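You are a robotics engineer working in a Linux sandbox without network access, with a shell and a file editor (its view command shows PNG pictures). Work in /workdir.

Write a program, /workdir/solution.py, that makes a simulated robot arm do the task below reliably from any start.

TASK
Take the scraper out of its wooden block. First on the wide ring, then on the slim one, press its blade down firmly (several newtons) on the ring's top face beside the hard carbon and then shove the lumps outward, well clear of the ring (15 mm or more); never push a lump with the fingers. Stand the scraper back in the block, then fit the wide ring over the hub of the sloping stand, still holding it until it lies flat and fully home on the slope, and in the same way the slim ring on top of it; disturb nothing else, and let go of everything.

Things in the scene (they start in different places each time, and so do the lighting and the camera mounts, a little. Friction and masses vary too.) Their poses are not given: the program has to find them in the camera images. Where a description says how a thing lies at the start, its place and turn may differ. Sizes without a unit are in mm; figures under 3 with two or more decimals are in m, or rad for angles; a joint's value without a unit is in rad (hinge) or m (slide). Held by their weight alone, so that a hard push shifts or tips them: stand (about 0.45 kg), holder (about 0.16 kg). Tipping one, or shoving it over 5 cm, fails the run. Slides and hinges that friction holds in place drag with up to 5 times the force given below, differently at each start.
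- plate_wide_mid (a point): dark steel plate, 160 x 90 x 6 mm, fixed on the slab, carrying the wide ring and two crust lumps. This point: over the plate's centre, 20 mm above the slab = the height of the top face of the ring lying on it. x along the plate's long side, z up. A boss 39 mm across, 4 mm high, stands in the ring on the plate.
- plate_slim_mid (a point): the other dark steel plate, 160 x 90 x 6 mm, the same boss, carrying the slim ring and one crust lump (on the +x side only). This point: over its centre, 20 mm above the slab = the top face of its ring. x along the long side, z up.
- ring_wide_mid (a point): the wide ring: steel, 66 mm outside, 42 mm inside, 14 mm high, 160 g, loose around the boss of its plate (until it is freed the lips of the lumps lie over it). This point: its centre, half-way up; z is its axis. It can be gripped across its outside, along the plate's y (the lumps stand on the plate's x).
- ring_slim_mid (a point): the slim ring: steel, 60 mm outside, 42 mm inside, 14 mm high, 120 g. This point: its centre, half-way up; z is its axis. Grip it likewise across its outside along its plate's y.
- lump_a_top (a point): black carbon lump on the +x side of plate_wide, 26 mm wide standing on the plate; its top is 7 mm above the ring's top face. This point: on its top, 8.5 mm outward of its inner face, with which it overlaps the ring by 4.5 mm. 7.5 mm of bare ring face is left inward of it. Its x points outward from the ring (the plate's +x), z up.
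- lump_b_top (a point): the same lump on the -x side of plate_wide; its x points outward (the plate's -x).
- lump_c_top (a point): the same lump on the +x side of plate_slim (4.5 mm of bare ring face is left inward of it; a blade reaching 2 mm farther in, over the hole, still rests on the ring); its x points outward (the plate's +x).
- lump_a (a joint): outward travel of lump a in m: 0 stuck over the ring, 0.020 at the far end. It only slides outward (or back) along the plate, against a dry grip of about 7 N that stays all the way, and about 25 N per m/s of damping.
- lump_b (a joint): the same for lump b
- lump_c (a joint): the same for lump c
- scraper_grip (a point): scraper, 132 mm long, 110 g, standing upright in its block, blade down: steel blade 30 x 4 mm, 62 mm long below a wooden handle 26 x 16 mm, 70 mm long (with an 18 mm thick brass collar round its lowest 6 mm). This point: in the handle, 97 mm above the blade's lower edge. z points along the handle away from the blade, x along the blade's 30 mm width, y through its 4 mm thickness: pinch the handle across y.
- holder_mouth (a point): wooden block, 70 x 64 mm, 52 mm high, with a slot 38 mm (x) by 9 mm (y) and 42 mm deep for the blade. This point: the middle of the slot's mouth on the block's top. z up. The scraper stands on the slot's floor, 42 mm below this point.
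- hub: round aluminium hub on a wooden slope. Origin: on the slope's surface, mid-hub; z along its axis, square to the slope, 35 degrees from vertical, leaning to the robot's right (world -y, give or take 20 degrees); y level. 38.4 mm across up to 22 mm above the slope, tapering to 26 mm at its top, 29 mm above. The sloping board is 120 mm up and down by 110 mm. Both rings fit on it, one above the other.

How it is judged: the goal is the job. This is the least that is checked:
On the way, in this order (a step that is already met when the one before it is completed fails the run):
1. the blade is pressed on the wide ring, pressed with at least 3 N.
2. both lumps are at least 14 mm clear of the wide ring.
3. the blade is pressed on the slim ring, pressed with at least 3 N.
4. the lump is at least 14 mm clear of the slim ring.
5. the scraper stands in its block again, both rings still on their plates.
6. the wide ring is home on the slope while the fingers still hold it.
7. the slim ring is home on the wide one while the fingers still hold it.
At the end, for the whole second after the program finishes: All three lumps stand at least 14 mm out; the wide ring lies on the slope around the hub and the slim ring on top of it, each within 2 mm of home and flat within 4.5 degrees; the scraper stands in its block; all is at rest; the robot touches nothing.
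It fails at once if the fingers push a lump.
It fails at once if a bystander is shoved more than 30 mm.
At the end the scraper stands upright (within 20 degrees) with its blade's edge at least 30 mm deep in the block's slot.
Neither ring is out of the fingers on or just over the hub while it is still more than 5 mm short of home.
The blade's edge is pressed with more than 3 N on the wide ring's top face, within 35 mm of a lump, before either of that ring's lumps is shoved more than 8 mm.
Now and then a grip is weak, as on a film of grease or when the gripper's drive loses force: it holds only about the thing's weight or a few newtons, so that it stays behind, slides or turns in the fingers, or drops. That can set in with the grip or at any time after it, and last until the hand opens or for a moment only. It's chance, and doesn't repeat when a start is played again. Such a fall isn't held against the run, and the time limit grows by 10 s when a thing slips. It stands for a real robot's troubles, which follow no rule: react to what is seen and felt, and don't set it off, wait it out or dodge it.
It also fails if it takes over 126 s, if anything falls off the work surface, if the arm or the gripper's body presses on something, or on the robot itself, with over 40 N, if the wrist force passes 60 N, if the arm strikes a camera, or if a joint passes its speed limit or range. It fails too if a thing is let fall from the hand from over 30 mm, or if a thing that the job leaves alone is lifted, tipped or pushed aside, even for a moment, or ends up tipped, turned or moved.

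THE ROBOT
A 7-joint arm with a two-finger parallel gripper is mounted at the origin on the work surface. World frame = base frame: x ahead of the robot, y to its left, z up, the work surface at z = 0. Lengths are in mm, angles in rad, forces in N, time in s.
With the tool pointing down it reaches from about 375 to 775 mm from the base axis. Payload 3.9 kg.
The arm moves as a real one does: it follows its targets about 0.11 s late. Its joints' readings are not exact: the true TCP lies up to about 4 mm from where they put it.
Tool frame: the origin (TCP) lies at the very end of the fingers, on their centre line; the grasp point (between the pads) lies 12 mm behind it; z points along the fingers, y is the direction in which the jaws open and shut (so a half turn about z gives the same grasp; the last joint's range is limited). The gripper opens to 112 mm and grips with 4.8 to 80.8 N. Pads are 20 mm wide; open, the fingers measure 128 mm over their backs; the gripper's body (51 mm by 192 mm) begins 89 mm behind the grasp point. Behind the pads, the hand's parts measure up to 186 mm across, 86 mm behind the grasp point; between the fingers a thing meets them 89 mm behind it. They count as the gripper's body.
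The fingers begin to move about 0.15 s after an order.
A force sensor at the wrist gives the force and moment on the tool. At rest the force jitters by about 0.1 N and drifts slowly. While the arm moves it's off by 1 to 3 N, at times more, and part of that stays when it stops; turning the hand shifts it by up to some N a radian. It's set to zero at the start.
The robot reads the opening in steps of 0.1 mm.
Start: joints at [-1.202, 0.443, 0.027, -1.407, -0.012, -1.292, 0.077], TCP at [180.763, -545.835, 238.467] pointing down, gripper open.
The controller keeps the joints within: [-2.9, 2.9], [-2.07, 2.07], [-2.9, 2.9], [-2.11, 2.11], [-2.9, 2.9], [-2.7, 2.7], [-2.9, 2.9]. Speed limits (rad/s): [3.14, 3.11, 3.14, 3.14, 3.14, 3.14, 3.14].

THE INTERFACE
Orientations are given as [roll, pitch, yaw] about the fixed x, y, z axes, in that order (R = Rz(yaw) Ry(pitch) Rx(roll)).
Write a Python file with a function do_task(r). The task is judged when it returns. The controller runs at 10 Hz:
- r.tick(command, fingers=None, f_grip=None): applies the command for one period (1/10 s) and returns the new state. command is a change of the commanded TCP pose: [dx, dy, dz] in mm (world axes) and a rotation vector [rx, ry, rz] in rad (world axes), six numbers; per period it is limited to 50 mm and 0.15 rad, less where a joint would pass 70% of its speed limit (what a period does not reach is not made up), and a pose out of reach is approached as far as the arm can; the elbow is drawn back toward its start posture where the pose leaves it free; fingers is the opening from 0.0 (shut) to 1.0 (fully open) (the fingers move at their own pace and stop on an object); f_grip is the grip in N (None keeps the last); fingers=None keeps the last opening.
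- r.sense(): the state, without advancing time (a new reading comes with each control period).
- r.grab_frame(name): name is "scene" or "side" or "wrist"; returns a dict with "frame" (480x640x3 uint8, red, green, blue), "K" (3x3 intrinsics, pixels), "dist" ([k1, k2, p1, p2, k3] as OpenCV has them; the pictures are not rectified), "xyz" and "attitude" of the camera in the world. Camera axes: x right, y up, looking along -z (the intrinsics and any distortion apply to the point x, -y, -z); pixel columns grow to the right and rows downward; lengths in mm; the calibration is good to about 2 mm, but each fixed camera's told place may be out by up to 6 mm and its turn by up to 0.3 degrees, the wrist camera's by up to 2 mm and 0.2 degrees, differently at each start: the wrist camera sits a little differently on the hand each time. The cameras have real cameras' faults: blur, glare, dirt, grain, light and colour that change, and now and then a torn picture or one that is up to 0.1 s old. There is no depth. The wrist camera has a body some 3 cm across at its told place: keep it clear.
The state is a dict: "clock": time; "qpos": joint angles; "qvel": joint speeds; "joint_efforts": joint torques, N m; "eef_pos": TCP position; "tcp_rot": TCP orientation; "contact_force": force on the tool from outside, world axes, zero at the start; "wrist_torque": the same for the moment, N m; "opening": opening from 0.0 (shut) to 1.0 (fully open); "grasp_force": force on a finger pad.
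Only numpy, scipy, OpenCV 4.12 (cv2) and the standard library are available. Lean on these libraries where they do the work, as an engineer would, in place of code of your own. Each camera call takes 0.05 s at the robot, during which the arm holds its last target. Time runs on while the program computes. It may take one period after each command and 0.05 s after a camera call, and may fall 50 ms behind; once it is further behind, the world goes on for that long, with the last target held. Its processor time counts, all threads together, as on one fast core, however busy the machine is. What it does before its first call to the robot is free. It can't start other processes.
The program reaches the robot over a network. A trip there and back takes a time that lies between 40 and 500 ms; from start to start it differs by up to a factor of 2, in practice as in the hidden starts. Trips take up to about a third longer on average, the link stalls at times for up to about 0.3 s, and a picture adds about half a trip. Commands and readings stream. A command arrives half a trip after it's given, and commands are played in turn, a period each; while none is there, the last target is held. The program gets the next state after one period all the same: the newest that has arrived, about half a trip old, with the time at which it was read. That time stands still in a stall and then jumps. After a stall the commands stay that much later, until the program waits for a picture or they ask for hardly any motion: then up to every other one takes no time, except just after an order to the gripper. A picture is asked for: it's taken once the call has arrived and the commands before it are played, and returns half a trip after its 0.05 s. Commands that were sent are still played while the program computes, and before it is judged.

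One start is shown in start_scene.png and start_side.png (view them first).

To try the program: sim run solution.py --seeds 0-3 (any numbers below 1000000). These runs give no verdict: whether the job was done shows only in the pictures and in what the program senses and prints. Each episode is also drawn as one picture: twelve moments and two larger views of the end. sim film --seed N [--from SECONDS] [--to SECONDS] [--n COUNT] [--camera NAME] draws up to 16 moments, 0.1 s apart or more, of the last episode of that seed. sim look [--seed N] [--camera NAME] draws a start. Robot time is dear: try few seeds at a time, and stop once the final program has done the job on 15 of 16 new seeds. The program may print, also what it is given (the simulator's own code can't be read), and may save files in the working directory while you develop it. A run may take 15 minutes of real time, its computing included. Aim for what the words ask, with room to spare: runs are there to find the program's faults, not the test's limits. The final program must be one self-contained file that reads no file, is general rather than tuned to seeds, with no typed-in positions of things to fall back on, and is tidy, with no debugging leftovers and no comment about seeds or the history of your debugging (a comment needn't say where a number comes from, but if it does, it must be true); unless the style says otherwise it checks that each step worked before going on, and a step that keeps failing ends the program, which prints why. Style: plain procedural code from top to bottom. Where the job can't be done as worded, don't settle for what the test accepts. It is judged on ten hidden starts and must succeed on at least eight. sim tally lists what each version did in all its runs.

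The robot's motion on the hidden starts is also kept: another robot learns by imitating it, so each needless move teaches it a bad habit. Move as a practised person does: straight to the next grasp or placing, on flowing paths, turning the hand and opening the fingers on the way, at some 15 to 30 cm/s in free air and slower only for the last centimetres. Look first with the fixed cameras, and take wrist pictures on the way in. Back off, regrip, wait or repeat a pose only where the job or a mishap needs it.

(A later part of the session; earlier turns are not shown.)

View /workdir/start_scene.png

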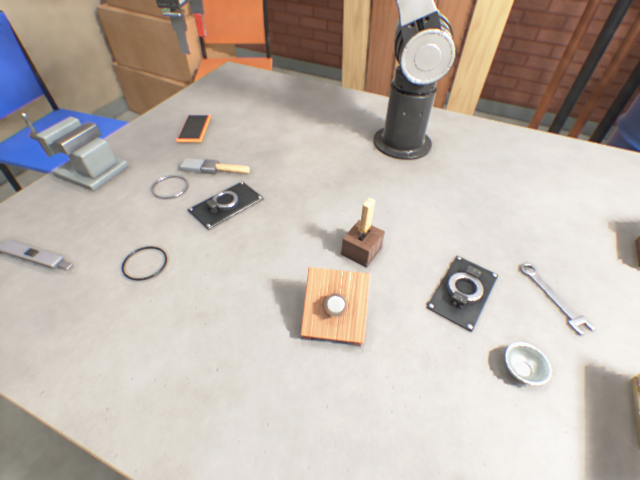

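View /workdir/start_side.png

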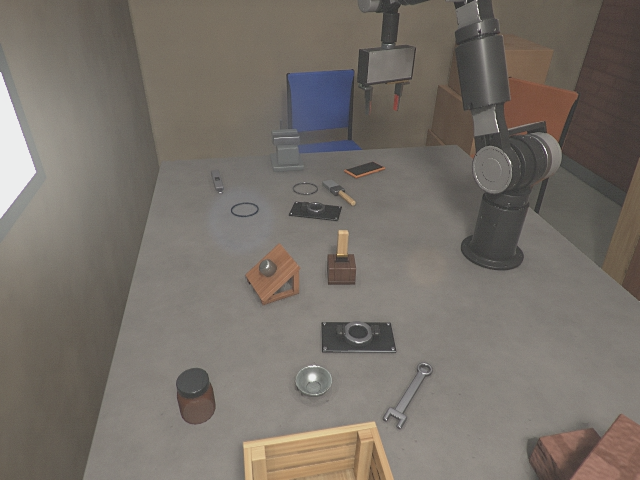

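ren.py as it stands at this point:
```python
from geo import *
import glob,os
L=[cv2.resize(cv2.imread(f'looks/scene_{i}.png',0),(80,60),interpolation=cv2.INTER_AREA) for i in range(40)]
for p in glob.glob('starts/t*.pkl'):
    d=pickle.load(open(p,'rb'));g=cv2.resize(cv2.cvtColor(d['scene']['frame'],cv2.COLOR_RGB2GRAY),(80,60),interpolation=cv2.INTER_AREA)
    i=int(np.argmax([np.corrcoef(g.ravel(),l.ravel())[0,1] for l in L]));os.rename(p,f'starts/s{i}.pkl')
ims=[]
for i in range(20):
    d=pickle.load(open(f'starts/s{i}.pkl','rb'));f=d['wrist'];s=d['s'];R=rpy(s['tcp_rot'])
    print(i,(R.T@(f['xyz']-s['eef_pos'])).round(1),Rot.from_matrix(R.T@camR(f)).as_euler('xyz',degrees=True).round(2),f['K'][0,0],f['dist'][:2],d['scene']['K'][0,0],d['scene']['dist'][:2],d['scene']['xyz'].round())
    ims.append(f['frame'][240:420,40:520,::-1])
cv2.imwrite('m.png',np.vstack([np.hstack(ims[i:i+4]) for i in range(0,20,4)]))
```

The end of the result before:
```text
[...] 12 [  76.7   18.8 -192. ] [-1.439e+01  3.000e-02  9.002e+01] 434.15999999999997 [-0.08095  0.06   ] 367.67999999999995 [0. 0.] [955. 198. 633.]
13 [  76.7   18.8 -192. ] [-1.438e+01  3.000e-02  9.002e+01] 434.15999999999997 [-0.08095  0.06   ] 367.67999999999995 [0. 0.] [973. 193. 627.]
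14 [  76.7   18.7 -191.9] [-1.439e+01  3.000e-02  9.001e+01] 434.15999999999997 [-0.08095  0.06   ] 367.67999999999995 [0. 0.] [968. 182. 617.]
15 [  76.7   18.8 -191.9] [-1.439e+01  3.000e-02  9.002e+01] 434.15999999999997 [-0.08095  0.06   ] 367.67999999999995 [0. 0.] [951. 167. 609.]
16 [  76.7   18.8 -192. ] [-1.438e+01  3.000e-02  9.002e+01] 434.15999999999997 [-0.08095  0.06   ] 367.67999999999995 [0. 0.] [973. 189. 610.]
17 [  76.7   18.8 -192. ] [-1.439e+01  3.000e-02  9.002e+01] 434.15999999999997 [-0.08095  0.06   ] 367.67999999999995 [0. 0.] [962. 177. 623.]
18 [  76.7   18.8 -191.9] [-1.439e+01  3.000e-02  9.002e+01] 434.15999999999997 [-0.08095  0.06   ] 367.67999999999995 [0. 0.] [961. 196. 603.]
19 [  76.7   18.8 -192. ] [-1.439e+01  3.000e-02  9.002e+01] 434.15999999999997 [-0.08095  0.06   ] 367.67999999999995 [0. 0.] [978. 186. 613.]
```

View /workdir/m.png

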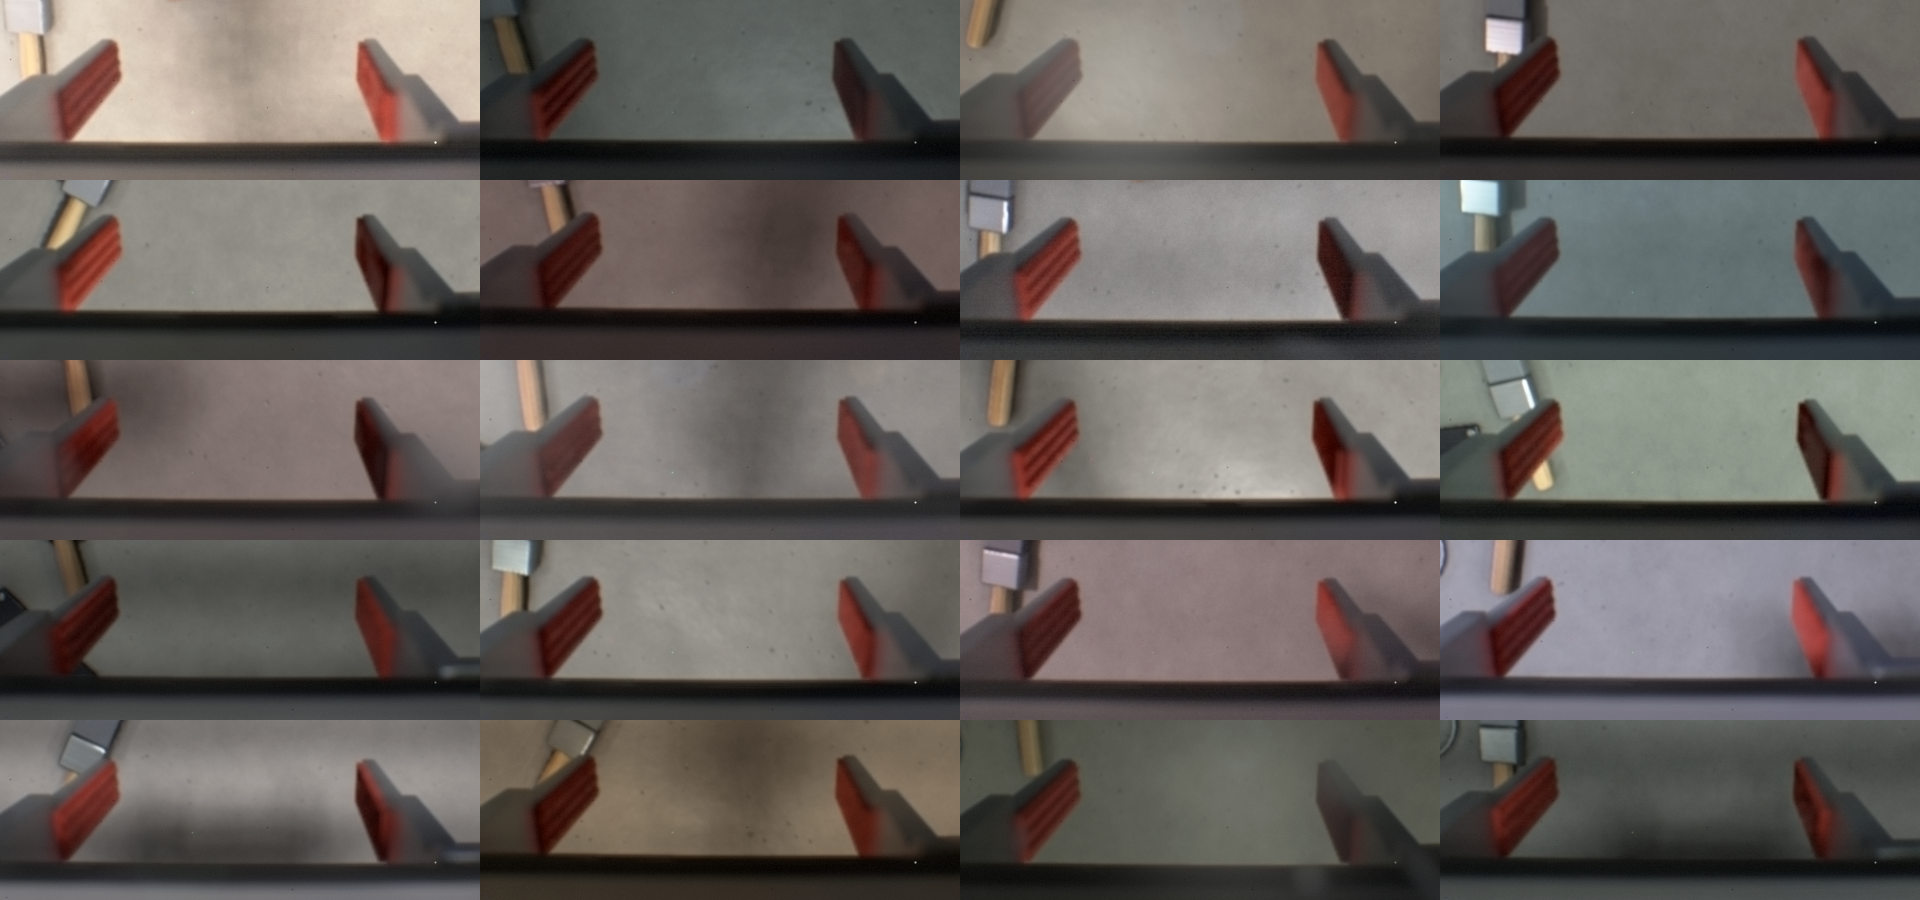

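```bash
cd /workdir; cat > vis.py <<'E'
import cv2
import numpy as np
from scipy.ndimage import maximum_filter
from scipy.optimize import least_squares
from scipy.spatial.transform import Rotation

cv2.setNumThreads(1)

# ---------------------------------------------------------------- sizes (mm, rad)

PLATE_TOP, RING_HEIGHT, RING_TOP, BORE = 6.0, 14.0, 20.0, 21.0
RING_RADIUS = {"wide": 33.0, "slim": 30.0}
LIP = 4.5                    # a stuck lump overlaps its ring by this much
LUMP_TRAVEL = 20.0
BLOCK_TOP, SLOT_FLOOR = 52.0, 10.0
SLOPE = np.radians(35)
HUB_Z, HUB_HEIGHT = 52.0, 29.0
UP = np.array([0.0, 0.0, 1.0])


# ---------------------------------------------------------------- poses

def turn(axis, angle):
    return Rotation.from_euler(axis, angle).as_matrix()


def pose(position=(0, 0, 0), rotation=np.eye(3)):
    T = np.eye(4)
    T[:3, :3], T[:3, 3] = rotation, position
    return T


def flat_pose(x, y, z, yaw):
    return pose((x, y, z), turn("z", yaw))


def place(T, points):
    return np.asarray(points, float) @ T[:3, :3].T + T[:3, 3]


def yaw_of(T):
    return np.arctan2(T[1, 0], T[0, 0])


def wrap(angle):
    return (angle + np.pi) % (2 * np.pi) - np.pi


def nudged(T, step):
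    """T shifted by step[:3] and turned by step[3:], both in its own axes."""
    return T @ pose(step[:3], cv2.Rodrigues(np.asarray(step[3:], float))[0])


# ---------------------------------------------------------------- edge models
# A model has one row for each sample of an edge: point (3), tangent (3), the outward
# normals of the two faces that meet there (3 + 3), and whether the top face, which lies
# on the tangent's left, is known to be the brighter side (1).

def line(a, b, count, face1=UP, face2=UP, bright=0):
    a, b = np.array(a, float), np.array(b, float)
    points = a + np.outer((np.arange(count) + 0.5) / count, b - a)
    rest = np.r_[(b - a) / np.linalg.norm(b - a), face1, face2, bright]
    return np.c_[points, np.tile(rest, (count, 1))]


def circle(radius, z, count, centre=(0, 0), bright=0, hole=False):
    angle = (np.arange(count) + 0.5) * 2 * np.pi / count
    out = np.c_[np.cos(angle), np.sin(angle), np.zeros(count)]
    tangent = np.cross(UP, out) * (-1 if hole else 1)
    return np.c_[radius * out + (*centre, z), tangent, np.tile(np.r_[UP, UP, bright], (count, 1))]


def box(size_x, size_y, bottom, top, spacing, parts=("top", "sides", "bottom")):
    corners = np.array([(1, -1), (1, 1), (-1, 1), (-1, -1)]) * (size_x / 2, size_y / 2)
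    faces = np.array([(1, 0, 0), (0, 1, 0), (-1, 0, 0), (0, -1, 0)])
    rows = []
    for i in range(4):
        a, b = corners[i], corners[(i + 1) % 4]
        count = max(2, round(np.linalg.norm(b - a) / spacing))
        if "top" in parts:
            rows.append(line((*a, top), (*b, top), count, UP, faces[i]))
        if "bottom" in parts:
            rows.append(line((*a, bottom), (*b, bottom), count, faces[i], faces[i]))
        if "sides" in parts:
            rows.append(line((*a, bottom), (*a, top), round((top - bottom) / spacing), faces[i], faces[i - 1]))
    return np.vstack(rows)


def moved(T, model):
    rows = model.copy()
    rows[:, :12] = (model[:, :12].reshape(-1, 3) @ T[:3, :3].T).reshape(-1, 12)
    rows[:, :3] += T[:3, 3]
    return rows


def ring_model(kind, z=0.0, count=48):
    return np.vstack([circle(RING_RADIUS[kind], z, count, bright=1), circle(BORE, z, count * 2 // 3, bright=1, hole=True)])


SCREWS = np.vstack([circle(4.2, 7.0, 12, (x, y), bright=1) for x in (-73, 73) for y in (-38, 38)])
PLATE = box(160, 90, 0, PLATE_TOP, 8, ("top",))
BLOCK = box(70, 64, 0, BLOCK_TOP, 6)
HANDLE = box(26, 16, 68, 132, 5, ("top", "sides"))
HOLDER = np.vstack([BLOCK, moved(pose((0, 0, SLOT_FLOOR)), HANDLE)])
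HUB = pose((0, 0, HUB_Z), turn("y", SLOPE))      # in the stand's frame, whose x points downhill
BOARD = moved(HUB, box(120, 110, 0, 0, 6, ("top",)))
STAND = np.vstack([BOARD, moved(HUB, circle(13, HUB_HEIGHT, 16))])


# ---------------------------------------------------------------- pictures

def make_view(shot):
    """A picture with its camera pose (OpenCV axes) and what the searches read from it."""
    rgb = cv2.GaussianBlur(shot["frame"].astype(np.float32), (0, 0), 0.9)
    rgb *= 128 / np.median(rgb[120:370:4, ::4].reshape(-1, 3), axis=0).astype(np.float32)
    red, green, blue = cv2.split(rgb)
    grey = (red + green + blue) / 3
    rotation = turn("xyz", shot["attitude"]) @ np.diag([1.0, -1.0, -1.0])
    return {"T": pose(shot["xyz"], rotation), "K": shot["K"], "dist": shot["dist"], "rgb": rgb,
            "light": np.log(grey + 30), "warmth": (red - blue) / (grey + 30),
            "free": np.ones(grey.shape, np.uint8)}


def project(view, points):
    local = (points - view["T"][:3, 3]) @ view["T"][:3, :3]
    xy = local[..., :2] / np.maximum(local[..., 2:], 1.0)
    r2 = np.minimum(xy[..., :1] ** 2 + xy[..., 1:] ** 2, 2.0)
    k1, k2 = view["dist"][:2]
    return xy * (1 + r2 * (k1 + k2 * r2)) * np.diag(view["K"])[:2] + view["K"][:2, 2]


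def sample(image, pixels):
    flat = pixels.reshape(-1, pixels.shape[-2], 2).astype(np.float32)
    values = cv2.remap(image, flat, None, cv2.INTER_LINEAR, borderMode=cv2.BORDER_CONSTANT)
    return values.reshape(pixels.shape[:-1] + image.shape[2:])


def edge_field(channels, blur, floor=0.012):
    """Edge direction as (cos, sin) of twice the gradient's angle; its length saturates at 1."""
    xx = yy = xy = 0
    for channel in channels:
        gx, gy = (cv2.Sobel(channel, cv2.CV_32F, i, 1 - i, scale=1 / 8) for i in (1, 0))
        xx, yy, xy = xx + gx * gx, yy + gy * gy, xy + gx * gy
    total = xx + yy + (2 * floor) ** 2
    return cv2.GaussianBlur(cv2.merge([(xx - yy) / total, 2 * xy / total]), (0, 0), blur)


def visible_edges(view, rows):
    """The rows that the camera can see, with their pixels and their normals in the picture."""
    sight = view["T"][:3, 3] - rows[:, :3]
    facing = np.maximum((sight * rows[:, 6:9]).sum(1), (sight * rows[:, 9:12]).sum(1)) > 0
    pixels = project(view, rows[:, :3])
    along = project(view, rows[:, :3] + rows[:, 3:6]) - pixels
    normals = np.c_[along[:, 1], -along[:, 0]] / (np.linalg.norm(along, axis=1)[:, None] + 1e-9)
    keep = facing & (sample(view["free"], pixels) > 0)
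    return keep, pixels[keep], normals[keep]


def search(views, model, guesses, reach, step, blur=1.2):
    """Best match of the model among the guessed poses, each shifted along its x and y."""
    shifts = np.mgrid[-reach:reach + 0.1:step, -reach:reach + 0.1:step].reshape(2, -1).T
    for view in views:
        if ("field", blur) not in view:
            view["field", blur] = edge_field([view["light"], view["warmth"]], blur) * view["free"][..., None]
    best = (-np.inf, None)
    for T in guesses:
        rows, offsets, score = moved(T, model), shifts @ T[:3, :2].T, 0
        for view in views:
            keep, pixels, normals = visible_edges(view, rows)
            if keep.sum() < 8:
                continue
            slopes = [project(view, rows[keep, :3] + T[:3, i]) - pixels for i in (0, 1)]
            shifted = pixels + (shifts @ np.reshape(slopes, (2, -1))).reshape(len(shifts), -1, 2)
            double = np.c_[normals[:, 0] ** 2 - normals[:, 1] ** 2, 2 * normals[:, 0] * normals[:, 1]]
            score = score + sample(view["field", blur], shifted).reshape(len(shifts), -1) @ double.ravel() / keep.sum()
        if np.max(score) / len(views) > best[0]:
            best = (np.max(score) / len(views), pose(offsets[np.argmax(score)]) @ T)
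    return best


def find_edges(view, rows, reach):
    """For each visible row the strongest edge within reach pixels along its normal."""
    keep, pixels, normals = visible_edges(view, rows)
    if not keep.any():
        return keep, pixels, normals, np.zeros(0)
    steps = np.arange(-reach - 1, reach + 1.01, 0.5)
    along = np.c_[-normals[:, 1], normals[:, 0]]
    grid = pixels[:, None] + steps[:, None] * normals[:, None]
    rgb = sum(sample(view["rgb"], grid + side * along[:, None]) for side in (-1.2, 0, 1.2)) / 3
    level = rgb.mean((1, 2))[:, None] + 30
    rise = rgb[:, 2:] - rgb[:, :-2]
    lighter = rise.mean(2)
    strength = np.where(rows[keep, 12:] > 0, lighter, np.hypot(lighter, rise[..., 0] - rise[..., 2])) / level
    inner = strength[:, 1:-1]
    peaks = (inner >= strength[:, :-2]) & (inner > strength[:, 2:])
    at = np.argmax(inner * peaks * (1 - 0.5 * (steps[2:-2] / reach) ** 2), axis=1)
    index = np.arange(len(at))
    before, top, after = (strength[index, at + i] for i in range(3))
    offset = steps[2:-2][at] + 0.25 * np.clip((after - before) / (2 * top - before - after + 1e-9), -1, 1)
    weight = np.clip((top - 0.008) / 0.04, 0, 1) * peaks[index, at]
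    return keep, pixels + offset[:, None] * normals, normals, weight


def fit(views, model, T, slack, reaches=(4, 2.5, 2)):
    """Pull the model onto the pictures' edges. slack: how far each of the six coordinates
    (in the model's axes) may be out, 0 to hold it. Returns the share of edges met, and the pose."""
    slack = np.array(slack, float)
    loose = slack > 0
    step = np.zeros(6)

    def misfit(x, found):
        step[loose] = x * slack[loose]
        points = place(nudged(T, step), model[:, :3])
        return [((project(view, points[keep]) - pixels) * normals).sum(1) * weight
                for view, (keep, pixels, normals, weight) in zip(views, found)]

    x = np.zeros(loose.sum())
    for reach in reaches:
        rows = moved(nudged(T, step), model)
        found = [find_edges(view, rows, reach) for view in views]
        x = least_squares(lambda x: np.concatenate(misfit(x, found) + [x]), x, loss="soft_l1", f_scale=0.5,
                          max_nfev=6, ftol=1e-3).x
        errors = np.concatenate(misfit(x, found))
    weights = np.concatenate([weight for *_, weight in found])
    met = (weights * (np.abs(errors) < 1.2 * weights)).sum() / max(len(weights), 12)
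    return met, nudged(T, step)


# ---------------------------------------------------------------- first look, with the fixed cameras

CELL = 3.0
TABLE = np.stack(np.meshgrid(np.arange(150, 900, CELL), np.arange(-620, 620, CELL), indexing="ij"), -1)
IN_REACH = np.abs(np.linalg.norm(TABLE, axis=2) - 565) < 250


def from_above(view, name, z):
    """The view's channel as a map of the level plane at height z."""
    return sample(view[name], project(view, np.dstack([TABLE, np.full(TABLE.shape[:2], z)])))


def best_spots(score, count, apart):
    peaks = np.argwhere((score == maximum_filter(score, round(apart / CELL))) & IN_REACH)
    return peaks[np.argsort(-score[tuple(peaks.T)])[:count]]


def match_outline(field, model, yaw):
    """Score of a flat model at every cell of a map's edge field."""
    rows = moved(flat_pose(0, 0, 0, yaw), model)
    half = int(np.abs(rows[:, :2]).max() / CELL) + 2
    kernel = np.zeros((2 * half + 1, 2 * half + 1, 2), np.float32)
    cells = np.round(rows[:, :2] / CELL).astype(int) + half
    np.add.at(kernel, tuple(cells.T), np.c_[rows[:, 3] ** 2 - rows[:, 4] ** 2, -2 * rows[:, 3] * rows[:, 4]])
    return sum(cv2.filter2D(field[..., i], -1, kernel[..., i]) for i in (0, 1)) / len(rows)


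def find_plates(views):
    outline = box(160, 90, 0, 0, CELL, ("top",))
    yaws = np.radians(np.arange(-90, 90, 7.5))
    field = sum(edge_field([from_above(view, "light", PLATE_TOP / 2)], 1.2) for view in views)
    scores = np.array([match_outline(field, outline, yaw) for yaw in yaws])
    ring = np.vstack([ring_model("wide", RING_TOP, 16), ring_model("slim", RING_TOP, 16)[:16]])
    found = []
    for i, j in best_spots(scores.max(0), 5, 150):
        yaw = yaws[scores[:, i, j].argmax()]
        guesses = [flat_pose(*TABLE[i, j], 0, yaw + d) for d in np.radians([-6, -3, 0, 3, 6])]
        each = [search([view], np.vstack([PLATE, ring]), guesses, 10, 2) for view in views]
        found.append((sum(score for score, _ in each), each))
    found.sort(key=lambda item: -item[0])
    return found


def find_wooden(views, probes, model, yaws):
    """Try the model where both cameras see wood at the probe heights."""
    wood = 0
    for z in probes:
        seen = [np.clip(from_above(view, "warmth", z), 0, 0.3) for view in views]
        wood = wood + np.minimum(*seen)
    results = []
    for i, j in best_spots(cv2.GaussianBlur(wood, (0, 0), 3 if model is HOLDER else 10), 3, 120):
        guesses = [flat_pose(*TABLE[i, j], 0, yaw) for yaw in yaws]
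        results.append(search(views, model, guesses, 16 if model is HOLDER else 32, 4, 1.8))
    return sorted(results, key=lambda item: -item[0])
E
cat > dbg.py <<'E'
from vis import *
import pickle,time
def draw(view,items,z=3,crop=None):
    im=np.clip(view['rgb'][...,::-1],0,255).astype(np.uint8)
    im=cv2.resize(im,None,fx=z,fy=z,interpolation=cv2.INTER_CUBIC)
    im[cv2.resize(view['free'],None,fx=z,fy=z,interpolation=cv2.INTER_NEAREST)==0,0]=200
    for (m,T),c in zip(items,[(0,255,0),(0,0,255),(255,0,255),(255,255,0),(0,255,255)]*3):
        k,p,n=visible_edges(view,moved(T,m))
        for q in p: cv2.circle(im,tuple(np.round(((q+.5)*z-.5)*8).astype(int)),8 if z>1.5 else 4,c,-1,cv2.LINE_AA,3)
    if crop: x,y,w,h=[int(a*z) for a in crop]; im=im[y:y+h,x:x+w]
    return np.ascontiguousarray(im)
def mont(ims,n,name='m.png'):
    ims=list(ims)
    while len(ims)%n: ims.append(ims[0]*0)
    cv2.imwrite(name,np.vstack([np.hstack(ims[i:i+n]) for i in range(0,len(ims),n)]))
def fmt(T): return '(%.1f %.1f %.1f %.1f)'%(*T[:3,3],np.degrees(yaw_of(T)))
E
cat > t1.py <<'E'
from dbg import *
ims=[]
for i in range(20):
    d=pickle.load(open(f'starts/s{i}.pkl','rb'));t=time.process_time()
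    V=[make_view(d[n]) for n in ('scene','side')]
    P=find_plates(V);t1=time.process_time()
    H=find_wooden(V,(20,45,90,110,130),HOLDER,np.radians(np.arange(-90,90,10)))
    S=find_wooden(V,(45,),STAND,np.radians(np.arange(-180,180,10)))
    print(i,'%.2f %.2f'%(t1-t,time.process_time()-t1),[round(p[0],2) for p in P],[round(p[0],2) for p in H],[round(p[0],2) for p in S])
    print('   ',*[fmt(e[1]) for p in P[:2] for e in p[1]],'H',fmt(H[0][1]),'S',fmt(S[0][1]))
    ims.append(draw(V[0],[(PLATE,P[0][1][0][1]),(PLATE,P[1][1][0][1]),(HOLDER,H[0][1]),(STAND,S[0][1])],1.2,(160,160,400,260)))
mont(ims,4)
E
OMP_NUM_THREADS=1 python3 t1.py
```

View /workdir/m.png

```text
0 0.29 0.18 [np.float64(1.37), np.float64(1.06), np.float64(0.83), np.float64(0.56), np.float64(0.43)] [np.float64(0.4), np.float64(0.08), np.float64(0.06)] [np.float64(0.42), np.float64(0.28), np.float64(0.24)]
    (463.0 255.8 0.0 4.5) (468.5 262.3 0.0 4.5) (477.0 -158.0 0.0 25.5) (481.7 -144.7 0.0 25.5) H (452.8 -36.6 0.0 10.0) S (666.0 -9.6 0.0 -20.0)
1 0.25 0.16 [np.float64(1.37), np.float64(1.17), np.float64(0.52), np.float64(0.4), np.float64(0.31)] [np.float64(0.38), np.float64(0.1), np.float64(0.06)] [np.float64(0.51), np.float64(0.25), np.float64(0.18)]
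    (558.6 356.3 0.0 -25.5) (554.1 360.7 0.0 -25.5) (472.8 -121.3 0.0 37.5) (470.0 -118.1 0.0 40.5) H (482.6 51.5 0.0 40.0) S (687.5 -126.7 0.0 10.0)
2 0.26 0.18 [np.float64(1.5), np.float64(0.93), np.float64(0.9), np.float64(0.58), np.float64(0.46)] [np.float64(0.36), np.float64(0.15), np.float64(0.04)] [np.float64(0.45), np.float64(0.27), np.float64(0.19)]
    (571.9 263.2 0.0 -3.0) (580.4 272.8 0.0 -3.0) (224.5 -566.1 0.0 18.0) (233.4 -554.8 0.0 18.0) H (544.6 -59.8 0.0 -20.0) S (678.0 28.0 0.0 0.0)
3 0.26 0.17 [np.float64(1.51), np.float64(1.21), np.float64(0.59), np.float64(0.42), np.float64(0.4)] [np.float64(0.45), np.float64(0.12), np.float64(0.06)] [np.float64(0.54), np.float64(0.2), np.float64(0.17)]
    (381.1 308.5 0.0 -4.5) (377.3 310.8 0.0 -4.5) (528.7 -322.8 0.0 3.0) (525.0 -329.0 0.0 3.0) H (579.6 -85.1 0.0 20.0) S (700.9 125.3 0.0 -20.0)
4 0.28 0.17 [np.float64(1.36), np.float64(1.22), np.float64(0.86), np.float64(0.41), np.float64(0.34)] [np.float64(0.36), np.float64(0.13), np.float64(0.07)] [np.float64(0.5), np.float64(0.21), np.float64(0.13)]
    (475.6 307.6 0.0 19.5) (483.1 310.2 0.0 19.5) (435.8 -149.5 0.0 -37.5) (444.3 -138.4 0.0 -37.5) H (591.0 109.0 0.0 10.0) S (624.4 -118.4 0.0 10.0)
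5 0.26 0.17 [np.float64(1.42), np.float64(1.22), np.float64(0.54), np.float64(0.46), np.float64(0.44)] [np.float64(0.42), np.float64(0.13), np.float64(0.1)] [np.float64(0.51), np.float64(0.17), np.float64(0.14)]
    (554.8 310.0 0.0 -45.0) (552.0 312.8 0.0 -45.0) (528.0 -296.0 0.0 -7.5) (527.1 -287.8 0.0 -7.5) H (490.0 59.0 0.0 0.0) S (695.0 113.0 0.0 0.0)
6 0.25 0.16 [np.float64(1.4), np.float64(1.35), np.float64(0.84), np.float64(0.66), np.float64(0.64)] [np.float64(0.39), np.float64(0.13), np.float64(0.11)] [np.float64(0.52), np.float64(0.21), np.float64(0.14)]
    (582.4 269.0 0.0 10.5) (581.5 275.0 0.0 7.5) (602.5 -171.7 0.0 -18.0) (597.4 -168.0 0.0 -18.0) H (468.8 14.4 0.0 20.0) S (611.0 90.0 0.0 0.0)
7 0.28 0.18 [np.float64(1.41), np.float64(1.23), np.float64(0.91), np.float64(0.41), np.float64(0.33)] [np.float64(0.43), np.float64(0.1), np.float64(0.01)] [np.float64(0.52), np.float64(0.37), np.float64(0.24)]
    (525.0 157.0 0.0 7.5) (528.9 157.7 0.0 10.5) (507.2 -232.5 0.0 12.0) (513.5 -233.2 0.0 12.0) H (425.0 -53.9 0.0 -30.0) S (594.0 -66.2 0.0 -10.0)
8 0.27 0.17 [np.float64(1.32), np.float64(1.11), np.float64(0.57), np.float64(0.47), np.float64(0.41)] [np.float64(0.38), np.float64(0.14), np.float64(0.09)] [np.float64(0.46), np.float64(0.17), np.float64(0.12)]
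    (437.6 195.6 0.0 40.5) (424.4 189.5 0.0 40.5) (440.2 -305.2 0.0 -42.0) (430.7 -312.8 0.0 -42.0) H (433.6 -113.8 0.0 -20.0) S (634.7 -74.9 0.0 20.0)
9 0.27 0.17 [np.float64(1.36), np.float64(1.21), np.float64(0.55), np.float64(0.54), np.float64(0.37)] [np.float64(0.38), np.float64(0.13), np.float64(0.13)] [np.float64(0.47), np.float64(0.19), np.float64(0.18)]
    (460.0 256.3 0.0 -7.5) (465.3 265.7 0.0 -7.5) (463.9 -285.8 0.0 -3.0) (472.5 -274.2 0.0 -3.0) H (502.4 60.2 0.0 20.0) S (702.7 9.0 0.0 -10.0)
10 0.26 0.17 [np.float64(1.27), np.float64(1.27), np.float64(0.93), np.float64(0.54), np.float64(0.31)] [np.float64(0.45), np.float64(0.09), np.float64(0.09)] [np.float64(0.47), np.float64(0.16), np.float64(0.15)]
    (455.8 189.0 0.0 4.5) (455.4 195.0 0.0 4.5) (530.0 -229.8 0.0 4.5) (527.2 -220.0 0.0 4.5) H (549.0 82.0 0.0 10.0) S (692.3 -92.8 0.0 -10.0)
11 0.26 0.16 [np.float64(1.27), np.float64(1.07), np.float64(0.86), np.float64(0.58), np.float64(0.44)] [np.float64(0.34), np.float64(0.15), np.float64(0.1)] [np.float64(0.55), np.float64(0.13), np.float64(0.13)]
    (549.4 97.5 0.0 -10.5) (558.7 103.9 0.0 -10.5) (383.7 -284.8 0.0 -64.5) (393.5 -282.1 0.0 -61.5) H (436.4 -86.2 0.0 -10.0) S (597.9 -85.2 0.0 20.0)
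12 0.26 0.16 [np.float64(1.41), np.float64(1.25), np.float64(0.91), np.float64(0.52), np.float64(0.45)] [np.float64(0.4), np.float64(0.12), np.float64(0.01)] [np.float64(0.65), np.float64(0.54), np.float64(0.14)]
    (535.0 336.8 0.0 -3.0) (529.1 339.1 0.0 -3.0) (375.7 -296.5 0.0 -30.0) (373.7 -300.0 0.0 -30.0) H (472.0 77.0 0.0 0.0) S (415.7 -385.7 0.0 -150.0)
13 0.25 0.16 [np.float64(1.42), np.float64(1.05), np.float64(0.61), np.float64(0.52), np.float64(0.38)] [np.float64(0.46), np.float64(0.13), np.float64(0.11)] [np.float64(0.5), np.float64(0.24), np.float64(0.21)]
    (420.9 197.8 0.0 -27.0) (419.1 198.7 0.0 -27.0) (435.7 -190.1 0.0 -10.5) (435.4 -192.0 0.0 -10.5) H (491.8 -39.6 0.0 10.0) S (702.0 76.2 0.0 -10.0)
14 0.25 0.15 [np.float64(1.42), np.float64(1.41), np.float64(0.44), np.float64(0.41), np.float64(0.36)] [np.float64(0.43), np.float64(0.12), np.float64(0.07)] [np.float64(0.53), np.float64(0.2), np.float64(0.14)]
    (613.0 255.9 0.0 3.0) (617.0 256.1 0.0 3.0) (480.9 -188.3 0.0 27.0) (481.8 -190.1 0.0 27.0) H (596.0 103.0 0.0 0.0) S (718.0 -52.0 0.0 0.0)
15 0.24 0.16 [np.float64(1.43), np.float64(1.36), np.float64(0.86), np.float64(0.35), np.float64(0.32)] [np.float64(0.44), np.float64(0.16), np.float64(0.1)] [np.float64(0.53), np.float64(0.23), np.float64(0.15)]
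    (522.7 230.7 0.0 -4.5) (517.3 239.1 0.0 -4.5) (418.3 -132.1 0.0 12.0) (412.3 -123.2 0.0 12.0) H (465.8 116.4 0.0 20.0) S (694.7 88.4 0.0 -10.0)
16 0.25 0.18 [np.float64(1.35), np.float64(1.02), np.float64(0.72), np.float64(0.47), np.float64(0.41)] [np.float64(0.12), np.float64(0.07), np.float64(-0.01)] [np.float64(0.31), np.float64(0.27), np.float64(0.13)]
    (477.9 125.0 0.0 15.0) (472.7 113.3 0.0 15.0) (555.2 -273.3 0.0 10.5) (553.5 -285.9 0.0 10.5) H (708.4 47.1 0.0 30.0) S (274.0 -462.9 0.0 -70.0)
17 0.28 0.17 [np.float64(1.38), np.float64(1.24), np.float64(0.81), np.float64(0.58), np.float64(0.37)] [np.float64(0.36), np.float64(0.15), np.float64(0.11)] [np.float64(0.44), np.float64(0.24), np.float64(0.15)]
    (576.3 214.0 0.0 15.0) (570.6 212.4 0.0 15.0) (526.1 -192.4 0.0 -12.0) (518.5 -198.9 0.0 -15.0) H (425.0 36.5 0.0 30.0) S (655.8 1.4 0.0 -10.0)
18 0.25 0.16 [np.float64(1.34), np.float64(1.3), np.float64(0.88), np.float64(0.53), np.float64(0.32)] [np.float64(0.31), np.float64(0.13), np.float64(0.01)] [np.float64(0.5), np.float64(0.38), np.float64(0.16)]
    (510.0 230.0 0.0 0.0) (504.0 238.0 0.0 0.0) (535.9 -163.5 0.0 15.0) (532.8 -153.9 0.0 18.0) H (471.5 84.0 0.0 30.0) S (619.7 52.4 0.0 -10.0)
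19 0.26 0.16 [np.float64(1.41), np.float64(1.23), np.float64(0.92), np.float64(0.56), np.float64(0.55)] [np.float64(0.38), np.float64(0.15), np.float64(0.14)] [np.float64(0.48), np.float64(0.18), np.float64(0.17)]
    (499.7 330.5 0.0 -18.0) (505.4 328.7 0.0 -18.0) (569.7 -265.1 0.0 10.5) (579.6 -263.3 0.0 10.5) H (489.0 -65.0 0.0 10.0) S (637.4 100.6 0.0 -20.0)
```

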